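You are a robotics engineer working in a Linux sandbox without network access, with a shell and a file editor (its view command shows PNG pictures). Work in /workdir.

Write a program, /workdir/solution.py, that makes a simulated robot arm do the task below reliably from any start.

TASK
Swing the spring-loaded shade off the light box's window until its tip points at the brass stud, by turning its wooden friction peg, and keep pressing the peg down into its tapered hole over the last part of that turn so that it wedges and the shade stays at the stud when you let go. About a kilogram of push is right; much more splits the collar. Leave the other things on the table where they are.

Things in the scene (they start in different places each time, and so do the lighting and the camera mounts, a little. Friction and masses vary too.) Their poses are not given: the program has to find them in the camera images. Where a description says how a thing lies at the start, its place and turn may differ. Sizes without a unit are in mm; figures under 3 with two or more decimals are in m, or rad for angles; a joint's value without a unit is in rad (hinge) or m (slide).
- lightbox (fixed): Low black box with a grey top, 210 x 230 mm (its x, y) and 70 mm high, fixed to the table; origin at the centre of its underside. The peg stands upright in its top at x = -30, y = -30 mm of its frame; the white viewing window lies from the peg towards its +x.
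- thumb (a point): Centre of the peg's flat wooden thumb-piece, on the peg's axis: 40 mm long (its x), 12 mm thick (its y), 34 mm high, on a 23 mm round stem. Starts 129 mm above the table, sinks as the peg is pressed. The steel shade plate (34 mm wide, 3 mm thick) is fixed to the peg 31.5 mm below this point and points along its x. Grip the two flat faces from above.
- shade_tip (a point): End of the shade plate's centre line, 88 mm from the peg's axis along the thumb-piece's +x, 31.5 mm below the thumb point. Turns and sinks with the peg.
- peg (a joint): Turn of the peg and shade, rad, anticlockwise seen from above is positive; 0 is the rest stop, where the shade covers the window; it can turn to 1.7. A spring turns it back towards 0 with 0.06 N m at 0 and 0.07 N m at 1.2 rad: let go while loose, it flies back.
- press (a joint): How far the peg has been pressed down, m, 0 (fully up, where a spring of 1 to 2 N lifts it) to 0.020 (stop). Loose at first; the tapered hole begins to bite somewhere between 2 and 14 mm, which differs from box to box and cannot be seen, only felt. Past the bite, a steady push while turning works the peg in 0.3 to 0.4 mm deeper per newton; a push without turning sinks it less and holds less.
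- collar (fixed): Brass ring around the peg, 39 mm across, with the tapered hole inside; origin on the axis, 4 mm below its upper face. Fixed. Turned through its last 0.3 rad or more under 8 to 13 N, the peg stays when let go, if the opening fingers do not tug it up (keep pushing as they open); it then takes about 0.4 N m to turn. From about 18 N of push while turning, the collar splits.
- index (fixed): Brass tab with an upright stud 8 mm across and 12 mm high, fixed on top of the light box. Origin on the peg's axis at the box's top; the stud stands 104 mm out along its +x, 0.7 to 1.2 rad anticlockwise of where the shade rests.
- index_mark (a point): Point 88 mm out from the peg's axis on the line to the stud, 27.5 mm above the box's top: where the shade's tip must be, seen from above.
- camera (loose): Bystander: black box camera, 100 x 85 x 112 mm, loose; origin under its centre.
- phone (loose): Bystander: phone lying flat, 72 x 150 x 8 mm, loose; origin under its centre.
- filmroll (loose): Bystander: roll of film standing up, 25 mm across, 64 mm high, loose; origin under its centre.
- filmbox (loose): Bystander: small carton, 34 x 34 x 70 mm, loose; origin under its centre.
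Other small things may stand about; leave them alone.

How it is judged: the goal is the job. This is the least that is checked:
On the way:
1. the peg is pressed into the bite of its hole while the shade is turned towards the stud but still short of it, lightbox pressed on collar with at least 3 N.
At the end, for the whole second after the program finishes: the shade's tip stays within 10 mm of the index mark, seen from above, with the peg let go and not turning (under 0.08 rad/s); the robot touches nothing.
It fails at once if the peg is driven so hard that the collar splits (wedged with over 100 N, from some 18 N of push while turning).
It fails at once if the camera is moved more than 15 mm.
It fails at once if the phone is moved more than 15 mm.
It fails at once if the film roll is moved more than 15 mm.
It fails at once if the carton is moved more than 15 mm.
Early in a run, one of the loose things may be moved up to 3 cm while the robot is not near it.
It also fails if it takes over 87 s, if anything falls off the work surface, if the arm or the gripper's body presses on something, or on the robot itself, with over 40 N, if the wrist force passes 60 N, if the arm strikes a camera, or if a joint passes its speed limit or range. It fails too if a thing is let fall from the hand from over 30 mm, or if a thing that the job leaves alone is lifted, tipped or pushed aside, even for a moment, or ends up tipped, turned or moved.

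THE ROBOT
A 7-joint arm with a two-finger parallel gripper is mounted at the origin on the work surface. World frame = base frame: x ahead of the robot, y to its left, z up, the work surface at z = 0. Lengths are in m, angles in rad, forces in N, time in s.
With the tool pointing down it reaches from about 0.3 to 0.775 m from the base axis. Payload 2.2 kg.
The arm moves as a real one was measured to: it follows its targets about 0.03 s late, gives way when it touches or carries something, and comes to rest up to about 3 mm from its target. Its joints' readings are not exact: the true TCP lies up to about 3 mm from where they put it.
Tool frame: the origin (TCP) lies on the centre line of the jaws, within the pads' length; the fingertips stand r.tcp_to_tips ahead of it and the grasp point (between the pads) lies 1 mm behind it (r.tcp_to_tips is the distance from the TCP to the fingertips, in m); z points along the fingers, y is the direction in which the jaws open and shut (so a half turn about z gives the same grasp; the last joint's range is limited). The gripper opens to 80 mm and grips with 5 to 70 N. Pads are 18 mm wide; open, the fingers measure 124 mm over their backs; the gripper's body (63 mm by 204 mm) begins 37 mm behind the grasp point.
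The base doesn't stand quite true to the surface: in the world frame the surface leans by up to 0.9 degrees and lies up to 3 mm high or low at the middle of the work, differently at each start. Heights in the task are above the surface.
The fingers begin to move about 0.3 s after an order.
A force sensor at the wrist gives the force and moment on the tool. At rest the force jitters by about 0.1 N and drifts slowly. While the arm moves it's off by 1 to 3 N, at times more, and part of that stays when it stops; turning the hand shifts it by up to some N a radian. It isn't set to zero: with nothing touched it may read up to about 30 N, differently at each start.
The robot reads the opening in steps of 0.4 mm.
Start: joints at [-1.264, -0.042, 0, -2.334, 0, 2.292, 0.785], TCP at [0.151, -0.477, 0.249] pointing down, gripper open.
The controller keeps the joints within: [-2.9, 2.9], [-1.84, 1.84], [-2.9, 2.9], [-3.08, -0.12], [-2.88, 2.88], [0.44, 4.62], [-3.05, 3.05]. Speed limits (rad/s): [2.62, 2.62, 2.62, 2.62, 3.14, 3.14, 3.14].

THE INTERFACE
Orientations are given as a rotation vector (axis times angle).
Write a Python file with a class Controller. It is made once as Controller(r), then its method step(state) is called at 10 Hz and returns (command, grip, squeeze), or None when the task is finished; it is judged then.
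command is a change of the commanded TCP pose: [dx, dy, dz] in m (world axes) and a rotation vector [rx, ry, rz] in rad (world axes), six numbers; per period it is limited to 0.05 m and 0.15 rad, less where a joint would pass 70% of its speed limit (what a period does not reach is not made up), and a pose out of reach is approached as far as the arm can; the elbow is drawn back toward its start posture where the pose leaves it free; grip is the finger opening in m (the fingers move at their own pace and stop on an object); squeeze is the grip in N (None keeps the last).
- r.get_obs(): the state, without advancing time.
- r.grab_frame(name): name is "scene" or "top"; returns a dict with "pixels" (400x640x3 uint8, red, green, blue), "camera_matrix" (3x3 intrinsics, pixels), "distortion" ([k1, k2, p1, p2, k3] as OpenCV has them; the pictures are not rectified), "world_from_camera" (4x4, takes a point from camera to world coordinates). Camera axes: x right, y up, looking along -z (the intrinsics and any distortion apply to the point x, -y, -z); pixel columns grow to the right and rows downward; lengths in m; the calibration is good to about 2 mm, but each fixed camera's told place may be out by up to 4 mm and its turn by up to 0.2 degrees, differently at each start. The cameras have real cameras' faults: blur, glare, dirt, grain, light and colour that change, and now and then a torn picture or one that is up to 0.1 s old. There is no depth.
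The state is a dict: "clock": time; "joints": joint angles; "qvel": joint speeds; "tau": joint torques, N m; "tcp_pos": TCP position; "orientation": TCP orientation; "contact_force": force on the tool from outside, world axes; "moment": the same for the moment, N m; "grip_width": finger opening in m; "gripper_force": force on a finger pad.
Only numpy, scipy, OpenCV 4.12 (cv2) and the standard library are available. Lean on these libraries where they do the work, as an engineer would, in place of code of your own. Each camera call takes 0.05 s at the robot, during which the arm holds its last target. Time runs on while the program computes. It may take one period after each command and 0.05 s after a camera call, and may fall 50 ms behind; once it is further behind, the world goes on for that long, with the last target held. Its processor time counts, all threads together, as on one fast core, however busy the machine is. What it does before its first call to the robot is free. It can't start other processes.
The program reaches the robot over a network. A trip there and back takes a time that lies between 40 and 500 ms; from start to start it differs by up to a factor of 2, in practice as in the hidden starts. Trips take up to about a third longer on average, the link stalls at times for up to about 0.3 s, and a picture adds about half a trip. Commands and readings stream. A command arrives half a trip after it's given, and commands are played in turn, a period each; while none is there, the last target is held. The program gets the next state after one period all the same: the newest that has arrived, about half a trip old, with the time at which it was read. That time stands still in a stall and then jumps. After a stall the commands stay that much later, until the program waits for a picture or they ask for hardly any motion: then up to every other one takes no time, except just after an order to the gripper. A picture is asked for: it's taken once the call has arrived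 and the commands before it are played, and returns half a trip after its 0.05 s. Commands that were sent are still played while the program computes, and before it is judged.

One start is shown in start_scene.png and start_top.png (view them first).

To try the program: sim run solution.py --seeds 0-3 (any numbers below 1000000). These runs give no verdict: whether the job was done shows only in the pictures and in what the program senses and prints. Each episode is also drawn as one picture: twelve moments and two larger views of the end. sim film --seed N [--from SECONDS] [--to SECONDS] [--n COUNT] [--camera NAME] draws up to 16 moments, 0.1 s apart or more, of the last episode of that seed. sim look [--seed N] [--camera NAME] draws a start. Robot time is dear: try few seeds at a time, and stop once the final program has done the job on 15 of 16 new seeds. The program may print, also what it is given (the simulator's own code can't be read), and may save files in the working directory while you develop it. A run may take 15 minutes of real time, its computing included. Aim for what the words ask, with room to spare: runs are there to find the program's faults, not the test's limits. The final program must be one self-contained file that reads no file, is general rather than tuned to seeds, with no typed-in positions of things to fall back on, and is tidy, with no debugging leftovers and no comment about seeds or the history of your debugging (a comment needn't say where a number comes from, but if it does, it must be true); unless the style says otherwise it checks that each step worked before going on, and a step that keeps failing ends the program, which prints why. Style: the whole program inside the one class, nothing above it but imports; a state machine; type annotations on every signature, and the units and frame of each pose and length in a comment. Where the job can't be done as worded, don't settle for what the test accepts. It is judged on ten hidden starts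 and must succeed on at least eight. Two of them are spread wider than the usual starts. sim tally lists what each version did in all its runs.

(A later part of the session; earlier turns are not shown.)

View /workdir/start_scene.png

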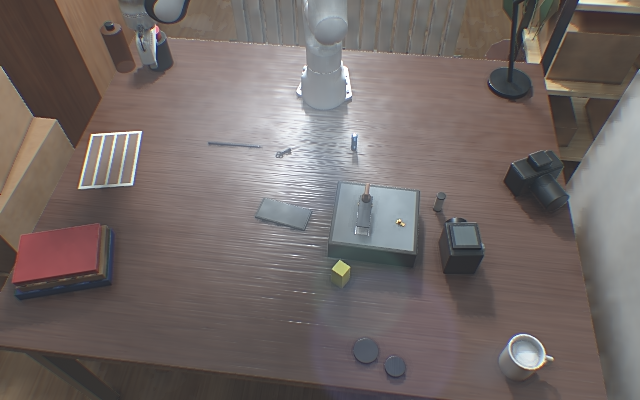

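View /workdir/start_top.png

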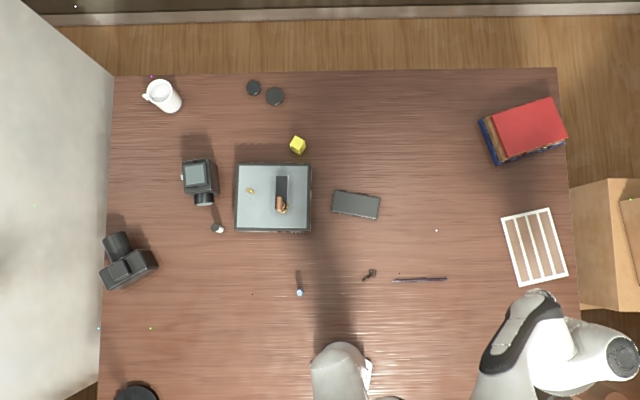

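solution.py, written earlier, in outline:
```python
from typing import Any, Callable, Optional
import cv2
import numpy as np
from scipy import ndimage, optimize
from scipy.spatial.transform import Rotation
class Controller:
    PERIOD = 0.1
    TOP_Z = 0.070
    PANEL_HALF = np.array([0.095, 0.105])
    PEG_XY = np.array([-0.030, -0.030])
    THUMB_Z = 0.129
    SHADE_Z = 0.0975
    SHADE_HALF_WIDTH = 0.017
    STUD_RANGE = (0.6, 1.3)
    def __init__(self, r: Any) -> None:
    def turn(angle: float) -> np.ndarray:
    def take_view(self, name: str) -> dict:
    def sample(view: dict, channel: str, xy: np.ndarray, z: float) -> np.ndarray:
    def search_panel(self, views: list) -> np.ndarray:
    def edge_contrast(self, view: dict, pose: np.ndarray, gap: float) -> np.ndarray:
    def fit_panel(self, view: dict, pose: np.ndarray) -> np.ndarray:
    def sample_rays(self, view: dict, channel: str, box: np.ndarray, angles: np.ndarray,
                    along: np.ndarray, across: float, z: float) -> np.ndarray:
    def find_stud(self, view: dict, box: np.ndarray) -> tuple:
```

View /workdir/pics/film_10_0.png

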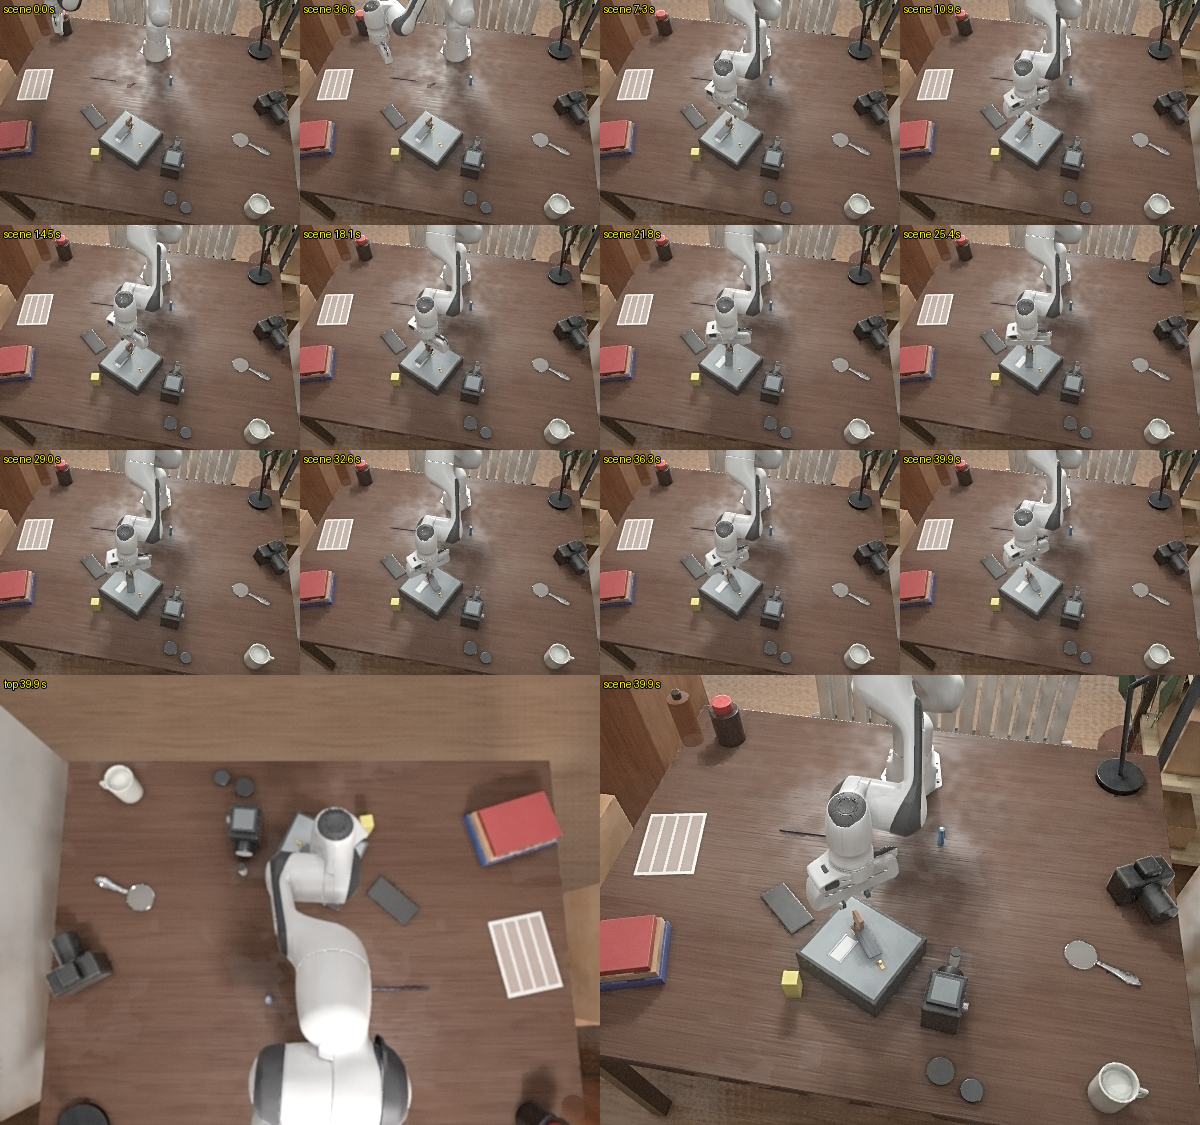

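```bash
cd /workdir; cat > solution.py <<'E'
from typing import Any, Optional

import cv2
import numpy as np
from scipy import ndimage, optimize
from scipy.spatial.transform import Rotation


class Controller:
    """Turns the light box's shade to the brass stud and wedges its peg there.

    States: survey > travel > descend > tare > grip > swing > press > wedge > release > lift >
    retreat > inspect. A state that fails lets go and retreats; inspect then decides on a new try.

    Lengths are in m, angles in rad (anticlockwise from above), forces in N, times in s.
    A hand pose is [x, y, z, yaw] of the downward-pointing TCP in the world frame.
    A box pose is [x, y, yaw] of the light box's frame in the world frame.
    A peg angle is measured about the peg's axis from the box's +x, where the shade rests.
    """

    # The light box
    TOP_Z = 0.070                          # m, world: top of the box
    TAB_Z = 0.073                          # m, world: brass tab and foot of the stud
    SHADE_Z = 0.0975                       # m, world: shade plate, peg fully up
    PANEL_HALF = np.array([0.095, 0.105])  # m, box frame: half size of the grey panel in the black rim
    PEG_XY = np.array([-0.030, -0.030])    # m, box frame: peg axis
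    TAB_SPAN = (0.100, 0.116)              # m from the peg axis: where the brass tab is looked for
    SHADE_SPAN = (0.035, 0.085)            # m from the peg axis: shade that the thumb-piece leaves in view
    SHADE_LENGTH = 0.088                   # m from the peg axis to the tip
    SHADE_HALF_WIDTH = 0.017               # m from the shade's centre line
    THUMB_THICKNESS = 0.012                # m, between the jaws
    STUD_RANGE = (0.62, 1.28)              # rad, peg angles at which a stud is believed

    # Seeing
    CAMERA_WEIGHTS = {"top": 0.6, "scene": 0.4}  # the slanted view suffers more from the unknown table height
    FRAMES = 5                             # pictures per view; their median drops grain and torn frames
    MIN_CONTRAST = 8.0                     # grey levels
    AIM_TOLERANCE = 0.07                   # rad, peg angle: 6 mm at the shade's tip

    # Moving
    PERIOD = 0.1                           # s
    CLEAR_Z = 0.220                        # m, world: TCP height that clears everything near the box
    GRIP_Z = 0.133                         # m, world: TCP height on the thumb-piece, peg fully up
    OPENING = 0.060                        # m, between the jaws
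    SQUEEZE = 50.0                         # N
    EASY_YAW = 0.4                         # rad, hand yaw from the arm's bearing: last joint far from its limits
    BUMP = 10.0                            # N, upward force that ends a descent

    # Wedging
    PUSH = 10.5                            # N
    PUSH_BAND = 2.0                        # N, the peg is turned only this close to PUSH
    PUSH_GAIN = 5e-5                       # m of world z per N of error, each period
    MAX_SINK = 0.024                       # m, world z: deeper than this the pads must be slipping
    WEDGE_ARC = 0.5                        # rad, last part of the turn, made under the push
    WEDGE_SPEED = 0.12                     # rad/s

    MAX_TRIES = 3
    LAST_START = 48.0                      # s on the clock: a later try could not finish in time

    def __init__(self, r: Any) -> None:
        self.r = r
        self.states = {  # name: (handler, time limit in s)
            "survey": (self.survey, 1.0), "travel": (self.travel, 10.0), "descend": (self.descend, 5.0),
            "tare": (self.tare, 3.0), "grip": (self.grip, 4.0), "swing": (self.swing, 6.0),
            "press": (self.press, 12.0), "wedge": (self.wedge, 10.0), "release": (self.release, 4.0),
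            "lift": (self.lift, 5.0), "retreat": (self.retreat, 10.0), "inspect": (self.inspect, 1.0),
        }
        self.obs = r.get_obs()
        self.fresh = True                                    # false while the link stalls
        self.home = self.hand_pose()                         # hand pose, out of the cameras' way
        self.target = self.home.copy()                       # hand pose wanted now
        self.origin = self.home.copy()                       # hand pose wanted when the state began
        self.sent_position = self.home[:3].copy()            # m, world: TCP as commanded so far
        self.sent_rotation = Rotation.from_rotvec(self.obs["orientation"])  # world from tool, likewise
        self.opening = self.OPENING                          # m, between the jaws

        self.boxes: dict[str, np.ndarray] = {}               # box pose as each usable camera sees it
        self.peg = np.zeros(2)                               # m, world: peg axis
        self.rest_yaw = 0.0                                  # rad, world: hand yaw at peg angle 0
        self.stud = 0.0                                      # rad, peg angle of the stud
        self.shade = 0.0                                     # rad, peg angle of the shade when last seen
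        self.sink = 0.0                                      # m, world z: how far the peg is pressed down
        self.free_force = 0.0                                # N, world z: wrist reading with nothing touched
        self.free_offset = np.zeros(3)                       # m, world: TCP minus target with nothing touched
        self.readings: list[float] = []                      # N, world z: wrist readings in this state

        self.tries = 0
        self.wedged = False                                  # a turn under the push was completed
        self.state = "survey"
        self.ticks = 0                                       # periods spent in the state

    # ------------------------------------------------------------------ state machine

    def step(self, state: dict) -> Optional[tuple[np.ndarray, float, float]]:
        self.fresh = state["clock"] > self.obs["clock"]
        self.obs = state
        self.ticks += 1
        if self.fresh:
            self.readings.append(state["contact_force"][2])
        handler, time_limit = self.states[self.state]
        if self.ticks * self.PERIOD > time_limit:
            self.fail("it took too long")
        else:
            handler()
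        if self.state == "end":
            return None
        return self.command(), self.opening, self.SQUEEZE

    def enter(self, state: str) -> None:
        self.state, self.ticks, self.readings = state, 0, []
        self.origin = self.target.copy()

    def finish(self, message: str) -> None:
        print(message)
        self.enter("end")

    def fail(self, reason: str) -> None:
        """Back out of a failed working state; give up if looking or backing out is what failed."""
        if self.state in ("survey", "release", "lift", "retreat", "inspect"):
            self.finish(f"Giving up in '{self.state}': {reason}.")
        else:
            print(f"Try {self.tries} failed in '{self.state}': {reason}.")
            self.enter("retreat" if self.state == "travel" else "release")

    def begin_try(self) -> None:
        self.tries += 1
        self.enter("travel")

    # ------------------------------------------------------------------ states

    def survey(self) -> None:
        """Find the peg and the stud."""
        problem = self.locate(self.take_views())
        if problem is None:
            self.begin_try()
        elif self.ticks >= self.MAX_TRIES:
            self.fail(problem)

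    def travel(self) -> None:
        if self.glide(self.over_peg(self.CLEAR_Z, self.shade), speed=0.25):
            self.enter("descend")

    def descend(self) -> None:
        """Lower the open jaws around the thumb-piece."""
        if self.readings and self.readings[-1] - self.readings[0] > self.BUMP:
            self.fail("the fingers landed on something")
        elif self.glide(self.over_peg(self.GRIP_Z - self.sink, self.shade), speed=0.04):
            self.enter("tare")

    def tare(self) -> None:
        """Note what the sensor reads, and where the arm rests, with nothing touched."""
        if len(self.readings) >= 9:
            self.free_force = float(np.median(self.readings[3:]))
            self.free_offset = self.obs["tcp_pos"] - self.target[:3]
            self.enter("grip")

    def grip(self) -> None:
        self.opening = 0.0
        self.follow_peg()
        if self.ticks * self.PERIOD > 1.8 and self.holding():
            self.enter("swing")

    def swing(self) -> None:
        """Turn the peg, unpressed, to where the wedging begins."""
        goal = self.rest_yaw + self.stud - self.WEDGE_ARC  # rad, world
        self.follow_peg()
        if not self.holding():
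            self.fail("the thumb-piece slipped out")
        elif self.turn_towards(goal, speed=0.3):
            self.enter("press")

    def press(self) -> None:
        """Push down until the bite of the hole bears the full push."""
        if self.keep_pushing() and len(self.readings) >= 4:
            recent = np.array(self.readings[-4:]) - self.free_force
            if np.abs(recent - self.PUSH).max() < self.PUSH_BAND / 2:
                self.enter("wedge")

    def wedge(self) -> None:
        """Turn to the stud under the push, pausing whenever the push is out of its band."""
        if self.keep_pushing() and self.turn_towards(self.rest_yaw + self.stud, self.WEDGE_SPEED):
            self.wedged = True
            self.enter("release")

    def release(self) -> None:
        """Open with the target held, so that the arm still pushes as the pads let go."""
        self.opening = self.OPENING
        if self.obs["grip_width"] > self.OPENING - 0.004:
            self.enter("lift")

    def lift(self) -> None:
        if self.glide(np.r_[self.origin[:2], self.CLEAR_Z, self.origin[3]], speed=0.06):
            self.enter("retreat")

    def retreat(self) -> None:
        if self.glide(self.home, speed=0.25):
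            self.enter("inspect")

    def inspect(self) -> None:
        """See whether the shade stayed at the stud; if not, start again from where it is."""
        shade = self.find_shade(self.take_views())
        if shade is None:
            if self.ticks >= self.MAX_TRIES:
                self.fail("the shade cannot be seen")
            return
        miss = f"its tip is {1000 * self.SHADE_LENGTH * abs(shade - self.stud):.1f} mm from the mark"
        if self.wedged and abs(shade - self.stud) < self.AIM_TOLERANCE:
            self.finish(f"Done: the shade stays at the stud; {miss}.")
        elif self.tries >= self.MAX_TRIES or self.obs["clock"] > self.LAST_START:
            self.fail(f"the shade is not wedged at the stud after {self.tries} tries; {miss}")
        else:
            print(f"The shade is not wedged at the stud; {miss}. Trying again.")
            loose = shade < self.AIM_TOLERANCE
            self.shade, self.sink = (0.0, 0.0) if loose else (shade, self.sink)
            self.begin_try()

    # ------------------------------------------------------------------ moving and feeling

    def hand_pose(self) -> np.ndarray:
        """The measured hand pose, its yaw within half a turn of zero."""
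        x_axis = Rotation.from_rotvec(self.obs["orientation"]).apply([1, 0, 0])
        return np.r_[self.obs["tcp_pos"], np.arctan2(x_axis[1], x_axis[0])]

    def over_peg(self, z: float, angle: float) -> np.ndarray:
        """The hand pose on the peg's axis at world height z (m), lined up with a peg angle (rad)."""
        return np.r_[self.peg, z, self.rest_yaw + angle]

    def yaw_error(self) -> float:
        """How far the hand's yaw is from its target, rad."""
        return abs(np.angle(np.exp(1j * (self.hand_pose()[3] - self.target[3]))))

    def command(self) -> np.ndarray:
        """The change of pose (m and rad, world axes) that takes the commanded TCP to the target."""
        rotation = Rotation.from_euler("xz", [np.pi, self.target[3]])
        change = np.r_[self.target[:3] - self.sent_position, (rotation * self.sent_rotation.inv()).as_rotvec()]
        self.sent_position, self.sent_rotation = self.target[:3].copy(), rotation
        return change

    def glide(self, goal: np.ndarray, speed: float) -> bool:
        """Ease along an arc about the base to a hand pose at a mean speed (m/s); true on arrival."""
        duration = max(np.linalg.norm(goal[:3] - self.origin[:3]) / speed, abs(goal[3] - self.origin[3]) / 0.7, 1.0)
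        progress = min(self.ticks * self.PERIOD / duration, 1.0)
        start, end = (np.r_[np.hypot(*p[:2]), np.arctan2(p[1], p[0]), p[2:]] for p in (self.origin, goal))
        radius, bearing, z, yaw = start + (end - start) * progress ** 2 * (3 - 2 * progress)
        self.target = np.array([radius * np.cos(bearing), radius * np.sin(bearing), z, yaw])
        return progress == 1.0 and np.linalg.norm(self.obs["tcp_pos"] - goal[:3]) < 0.006 and self.yaw_error() < 0.03

    def turn_towards(self, yaw: float, speed: float) -> bool:
        """Turn the hand towards a world yaw (rad) at a speed (rad/s); true once it stands there."""
        remaining = yaw - self.target[3]
        self.target[3] += np.clip(remaining, -speed * self.PERIOD, speed * self.PERIOD)
        return abs(remaining) < 1e-6 and self.yaw_error() < 0.015 and abs(self.obs["qvel"][6]) < 0.02

    def holding(self) -> bool:
        return abs(self.obs["grip_width"] - self.THUMB_THICKNESS) < 0.003 and self.obs["gripper_force"] > self.SQUEEZE / 2

    def follow_peg(self) -> None:
        """Shed sideways load by moving the target to where the held peg deflects the arm.

        The deflection is used because the sensor's sideways zero shifts as the hand turns.
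        """
        if self.fresh:
            deflection = (self.obs["tcp_pos"] - self.target[:3] - self.free_offset)[:2]  # m, world
            self.target[:2] += 0.15 * (deflection - np.clip(deflection, -0.0005, 0.0005))

    def keep_pushing(self) -> bool:
        """Regulate the downward push for one period; true if it is known to be within its band."""
        self.sink = self.GRIP_Z + self.free_offset[2] - self.obs["tcp_pos"][2]
        if not self.holding() or self.sink > self.MAX_SINK:
            self.fail("the pads slipped on the thumb-piece")
            return False
        if not self.fresh:
            return False
        self.follow_peg()
        excess = self.obs["contact_force"][2] - self.free_force - self.PUSH
        self.target[2] += self.PUSH_GAIN * np.clip(excess, -self.PUSH, self.PUSH)
        return abs(excess) < self.PUSH_BAND

    # ------------------------------------------------------------------ seeing

    def take_views(self) -> dict[str, dict]:
        """Each camera's calibration with its denoised picture as grey, blue and yellow channels."""
        views = {}
        for name in self.CAMERA_WEIGHTS:
            frames = [self.r.grab_frame(name) for _ in range(self.FRAMES)]
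            image = np.median([frame["pixels"] for frame in frames], axis=0).astype(np.float32)
            image = cv2.GaussianBlur(image, (0, 0), 0.7)
            views[name] = {**frames[0], "grey": image.mean(axis=2), "blue": image[..., 2],
                           "yellow": image[..., :2].mean(axis=2) - image[..., 2]}
        return views

    def locate(self, views: dict[str, dict]) -> Optional[str]:
        """Set the peg's place, the hand's yaw and the stud's angle; returns what is wrong, if anything."""
        guess = self.search_panel(views)
        boxes = {name: self.fit_panel(view, guess) for name, view in views.items()}
        boxes = {name: box for name, box in boxes.items()
                 if self.rim_contrast(views[name], box, 0.002).min() > self.MIN_CONTRAST}
        if not boxes:
            return "the light box cannot be seen"
        if (np.ptp(list(boxes.values()), axis=0) > [0.025, 0.025, 0.05]).any():  # m, m, rad
            return "the cameras disagree about the light box"

        # The panel looks the same after a half turn; the resting shade tells the two ways apart.
        turned = {name: box + [0, 0, np.pi] for name, box in boxes.items()}
        at_rest = [self.shade_contrast(views, way, np.zeros(1))[0] for way in (boxes, turned)]
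        if max(at_rest) < self.MIN_CONTRAST:
            return "the shade is not on the window"
        self.boxes = (boxes, turned)[np.argmax(at_rest)]

        studs, strengths = np.transpose([self.find_stud(views[name], box) for name, box in self.boxes.items()])
        seen = (strengths > max(self.MIN_CONTRAST, strengths.max() / 2)) & (
            studs > self.STUD_RANGE[0]) & (studs < self.STUD_RANGE[1])
        if not seen.any() or np.ptp(studs[seen]) > self.AIM_TOLERANCE:
            return "the stud cannot be made out"
        self.stud = float(np.average(studs[seen], weights=strengths[seen]))

        box = np.average(list(self.boxes.values()), axis=0, weights=[self.CAMERA_WEIGHTS[name] for name in self.boxes])
        self.peg = self.to_world(box, self.PEG_XY)
        easy_yaw = np.arctan2(self.peg[1], self.peg[0]) + self.EASY_YAW  # rad, world
        self.rest_yaw = box[2] + np.pi * np.round((easy_yaw - box[2] - self.stud / 2) / np.pi)
        return None

    @staticmethod
    def to_world(box: np.ndarray, points: np.ndarray) -> np.ndarray:
        """World x, y (m) of points given as x, y (m) in the frame of a box pose."""
        return points @ Rotation.from_euler("z", box[2]).as_matrix()[:2, :2].T + box[:2]

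    @staticmethod
    def sample(view: dict, channel: str, points: np.ndarray, z: float) -> np.ndarray:
        """A channel's values where world points x, y (m) at world height z (m) appear."""
        camera = view["world_from_camera"]
        rays = (np.insert(points.reshape(-1, 2), 2, z, axis=1) - camera[:3, 3]) @ camera[:3, :3] * [1, -1, -1]
        pixels = cv2.projectPoints(rays, np.zeros(3), np.zeros(3), view["camera_matrix"], view["distortion"])[0][:, 0]
        return ndimage.map_coordinates(view[channel], pixels.T[::-1], order=1, mode="nearest").reshape(points.shape[:-1])

    def sample_about_peg(self, view: dict, channel: str, box: np.ndarray, angles: np.ndarray,
                         points: np.ndarray, z: float) -> np.ndarray:
        """For each peg angle (rad), a channel's mean over points that turn with the peg.

        The points are complex, along + 1j * across the shade, in m from the axis, at world height z (m).
        """
        turned = np.outer(np.exp(1j * angles), points)
        in_box = np.dstack([turned.real, turned.imag]) + self.PEG_XY
        return self.sample(view, channel, self.to_world(box, in_box), z).mean(axis=1)

    def search_panel(self, views: dict[str, dict]) -> np.ndarray:
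        """A rough box pose, up to a half turn: the best match in reach of a light panel in a dark rim."""
        cell = 0.005                                                         # m
        grid = np.mgrid[0.1:0.95:cell, -0.6:0.6:cell].transpose(1, 2, 0)     # m, world
        offsets = np.mgrid[-32:33, -32:33].transpose(1, 2, 0) * cell         # m, world, from the box's centre
        plan = sum(self.sample(view, "blue", grid, self.TOP_Z) for view in views.values())
        matches = []
        for yaw in np.linspace(0, np.pi, 60, endpoint=False):
            in_box = self.to_world(np.array([0, 0, -yaw]), offsets)
            beyond = (np.abs(in_box) - self.PANEL_HALF).max(axis=2)          # m outside the panel's edge
            panel, rim = (beyond > -0.02) & (beyond < 0), (beyond > 0) & (beyond < 0.012)
            _, score, _, (column, row) = cv2.minMaxLoc(cv2.filter2D(plan, -1, panel / panel.sum() - rim / rim.sum()))
            matches.append((score, *grid[row, column], yaw))
        return np.array(max(matches)[1:])

    def rim_contrast(self, view: dict, box: np.ndarray, gap: float) -> np.ndarray:
        """For each edge of the panel, how much lighter it is a gap (m) inside than a gap outside."""
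        along, one = np.linspace(-0.9, 0.9, 40), np.ones(40)
        outline = np.array([(one, along), (-one, along), (along, one), (along, -one)]).transpose(0, 2, 1)
        in_box = np.array([outline * (self.PANEL_HALF - gap), outline * (self.PANEL_HALF + gap)])
        inside, outside = self.sample(view, "grey", self.to_world(box, in_box), self.TOP_Z)
        return (inside - outside).mean(axis=1)

    def fit_panel(self, view: dict, box: np.ndarray) -> np.ndarray:
        """Refine a box pose on the panel's four edges."""
        def cost(pose: np.ndarray, gap: float) -> float:
            return -self.rim_contrast(view, pose, gap).sum()

        for gap in (0.006, 0.002):  # m, coarse then fine
            simplex = np.vstack([box, box + np.diag([gap, gap, 5 * gap])])
            box = optimize.minimize(cost, box, args=(gap,), method="Nelder-Mead",
                                    options={"initial_simplex": simplex, "xatol": 2e-4, "fatol": 0.1}).x
        return box

    def find_stud(self, view: dict, box: np.ndarray) -> tuple[float, float]:
        """The peg angle (rad) of the yellowest spot on the stud's circle, and how far it stands out."""
        angles = np.arange(self.STUD_RANGE[0] - 0.1, self.STUD_RANGE[1] + 0.1, 0.005)
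        yellow = self.sample_about_peg(view, "yellow", box, angles, np.linspace(*self.TAB_SPAN, 9), self.TAB_Z)
        yellow -= yellow.min()
        spots, _ = ndimage.label(yellow >= (yellow.max() + np.median(yellow)) / 2)
        return angles[spots == spots[yellow.argmax()]].mean(), yellow.max() - np.median(yellow)

    def shade_contrast(self, views: dict[str, dict], boxes: dict[str, np.ndarray], angles: np.ndarray) -> np.ndarray:
        """For each peg angle (rad), how much darker than its surroundings a shade there would be."""
        gap = 0.0025                                                                 # m, each side of an edge
        side = np.linspace(*self.SHADE_SPAN, 18) + 1j * self.SHADE_HALF_WIDTH        # m, shade frame
        tip = self.SHADE_LENGTH + 1j * self.SHADE_HALF_WIDTH * np.linspace(-1, 1, 12)  # m, shade frame
        outline = np.r_[side, side.conj(), tip]
        outward = gap * np.r_[np.full(len(side), 1j), np.full(len(side), -1j), np.ones(len(tip))]
        contrasts = []
        for name, box in boxes.items():
            outside, inside = (self.sample_about_peg(views[name], "grey", box, angles, points, self.SHADE_Z - self.sink)
                               for points in (outline + outward, outline - outward))
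            contrasts.append(outside - inside)
        return np.mean(contrasts, axis=0)

    def find_shade(self, views: dict[str, dict]) -> Optional[float]:
        """The shade's peg angle (rad), or None if no shade stands out."""
        angles = np.arange(-0.1, 1.8, 0.005)
        contrast = self.shade_contrast(views, self.boxes, angles)
        return float(angles[contrast.argmax()]) if contrast.max() > self.MIN_CONTRAST else None
E
cat > wrap.py <<'E'

import pickle
Base=Controller
class Controller(Base):
    def __init__(s,r):
        super().__init__(r); s.log=[]; s.vs=[]; s.marks=[]
    def take_views(s):
        v=super().take_views(); s.vs.append(v); return v
    def enter(s,n):
        s.marks.append('%s@%.1f'%(n,s.obs['clock'])); super().enter(n)
    def step(s,st):
        ph=s.state; o=super().step(st)
        s.log.append(dict(st,cp=s.target[:3].copy(),cy=s.target[3],ph=ph,f0=s.free_force))
        if o is None:
            k='%d_%d'%(s.peg[0]*1e3,s.peg[1]*1e3)
            pickle.dump(s.log,open('/workdir/logs/%s.pkl'%k,'wb'))
            pickle.dump(dict(vs=s.vs,boxes=s.boxes,stud=s.stud,sink=s.sink),open('/workdir/logs/v%s.pkl'%k,'wb'))
            W=[l for l in s.log if l['ph']=='wedge']; Lf=[l for l in s.log if l['ph']=='lift']; P=[l for l in s.log if l['ph']=='press']
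            print(k,'yaw %.2f stud %.3f sink %.1f'%(s.rest_yaw,s.stud,s.sink*1e3),'cams',np.round(np.ptp(list(s.boxes.values()),axis=0)*1e3,1),list(s.boxes))
            print(' '.join(s.marks))
            if W:
                f=np.array([l['contact_force'][2]-l['f0'] for l in W]); 
                print('push %.1f..%.1f mean %.1f; press max %.1f; zero after %.1f'%(f.min(),f.max(),f.mean(),max(l['contact_force'][2]-l['f0'] for l in P),np.median([l['contact_force'][2]-l['f0'] for l in Lf])),
                  'felt-seen',np.round((W[-1]['tcp_pos'][:2]-s.peg)*1e3,1),'side',np.round(W[-1]['contact_force'][:2]-Lf[3]['contact_force'][:2],1),'Mz %.2f'%(np.mean([l['moment'][2] for l in W[-15:-3]])-Lf[3]['moment'][2]))
        return o
E
cat > off.py <<'E'
import pickle,glob,time,numpy as np
from solution import Controller
class R:
    def __init__(s,d): s.d=d; s.i=0
    def get_obs(s): return s.d['state']
    def grab_frame(s,n): s.i+=1; return s.d[n][s.i%len(s.d[n])]
for fn in sorted(glob.glob('data/g*.pkl')):
    c=Controller(R(pickle.load(open(fn,'rb')))); v=c.take_views()
    print(fn,c.locate(v),c.peg.round(4),round(c.rest_yaw,3),round(c.stud,3),round(c.find_shade(v),3),c.shade_contrast(v,c.boxes,np.zeros(1)).round(),c.shade_contrast(v,{n:b+[0,0,np.pi] for n,b in c.boxes.items()},np.zeros(1)).round())
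E
python3 off.py && cat solution.py wrap.py > dev.py && sim run dev.py --seeds 2-5
```

```text
data/g000.pkl None [ 0.4136 -0.1498] -0.247 0.914 0.0 [50.] [-2.]
data/g001.pkl None [ 0.5787 -0.0338] -0.446 1.131 0.005 [30.] [-1.]
data/g002.pkl None [0.5815 0.1548] 0.447 0.865 -0.025 [35.] [-1.]
data/g003.pkl None [ 0.5483 -0.1093] -0.376 0.918 0.0 [34.] [-0.]
data/g004.pkl None [ 0.5031 -0.0166] -0.274 0.915 0.005 [31.] [-1.]
data/g005.pkl None [0.4498 0.1315] -0.517 0.9 -0.01 [58.] [-1.]
data/g006.pkl None [ 0.5233 -0.0418] -0.278 0.704 0.02 [18.] [-2.]
data/g007.pkl None [0.5478 0.0983] -0.484 0.826 -0.005 [27.] [-1.]
seed 2: ran (29.71 s, 0.72 s of it while the program computed)
  peaks (forces smoothed over 0.04 s; joint_speed as a share of its limit): {'wrist_N': 11.92, 'joint_speed': 0.19}
  printed:
    Done: the shade stays at the stud; its tip is 4.3 mm from the mark.
    413_-149 yaw -0.25 stud 0.914 sink 11.8 cams [1.9 5.5 7.9] ['top', 'scene']
    travel@0.0 descend@4.3 tare@6.5 grip@7.4 swing@9.3 press@11.0 wedge@15.7 release@20.4 lift@21.5 retreat@23.3 inspect@26.2 end@26.3
    push 9.6..10.8 mean 10.1; press max 10.0; zero after -0.0 felt-seen [-0.8  0.2] side [-5.   2.5] Mz -0.18
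seed 3: ran (30.03 s, 0.68 s of it while the program computed)
  peaks (forces smoothed over 0.04 s; joint_speed as a share of its limit): {'wrist_N': 10.99, 'joint_speed': 0.18}
  printed:
    Done: the shade stays at the stud; its tip is 4.6 mm from the mark.
    548_-109 yaw -0.38 stud 0.918 sink 6.3 cams [1.8 2.3 2.8] ['top', 'scene']
    travel@0.0 descend@5.1 tare@7.3 grip@8.2 swing@10.1 press@11.9 wedge@15.9 release@20.5 lift@21.6 retreat@23.4 inspect@26.2 end@26.3
    push 9.4..10.6 mean 10.1; press max 10.0; zero after -0.0 felt-seen [1.4 4.7] side [-3.2  2. ] Mz -0.15
seed 4: ran (30.32 s, 0.63 s of it while the program computed)
  peaks (forces smoothed over 0.04 s; joint_speed as a share of its limit): {'wrist_N': 10.4, 'joint_speed': 0.29}
  printed:
    Done: the shade stays at the stud; its tip is 3.8 mm from the mark.
    503_-16 yaw -0.27 stud 0.914 sink 12.2 cams [3.1 0.7 6.6] ['top', 'scene']
    travel@0.0 descend@4.9 tare@7.2 grip@8.1 swing@10.0 press@11.8 wedge@16.7 release@21.2 lift@22.3 retreat@24.1 inspect@27.0 end@27.1
    push 9.3..10.5 mean 9.9; press max 10.0; zero after -0.1 felt-seen [1.5 0.9] side [-1.2 -1.1] Mz -0.17
seed 5: ran (28.92 s, 0.65 s of it while the program computed)
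  peaks (forces smoothed over 0.04 s; joint_speed as a share of its limit): {'wrist_N': 10.35, 'joint_speed': 0.21}
  printed:
    Done: the shade stays at the stud; its tip is 4.8 mm from the mark.
    449_131 yaw -0.52 stud 0.900 sink 5.4 cams [ 1.4  2.4 12.4] ['top', 'scene']
    travel@0.0 descend@5.4 tare@7.6 grip@8.5 swing@10.4 press@12.1 wedge@15.4 release@19.9 lift@20.9 retreat@22.6 inspect@25.4 end@25.5
    push 9.3..10.7 mean 10.0; press max 9.8; zero after 0.0 felt-seen [1.5 2. ] side [-2.3 -0.3] Mz -0.20
seed 2 drawn, picture: /workdir/pics/film_14_2.png
seed 3 drawn, picture: /workdir/pics/film_14_3.png
seed 4 drawn, picture: /workdir/pics/film_14_4.png
seed 5 drawn, picture: /workdir/pics/film_14_5.png
4 run
```

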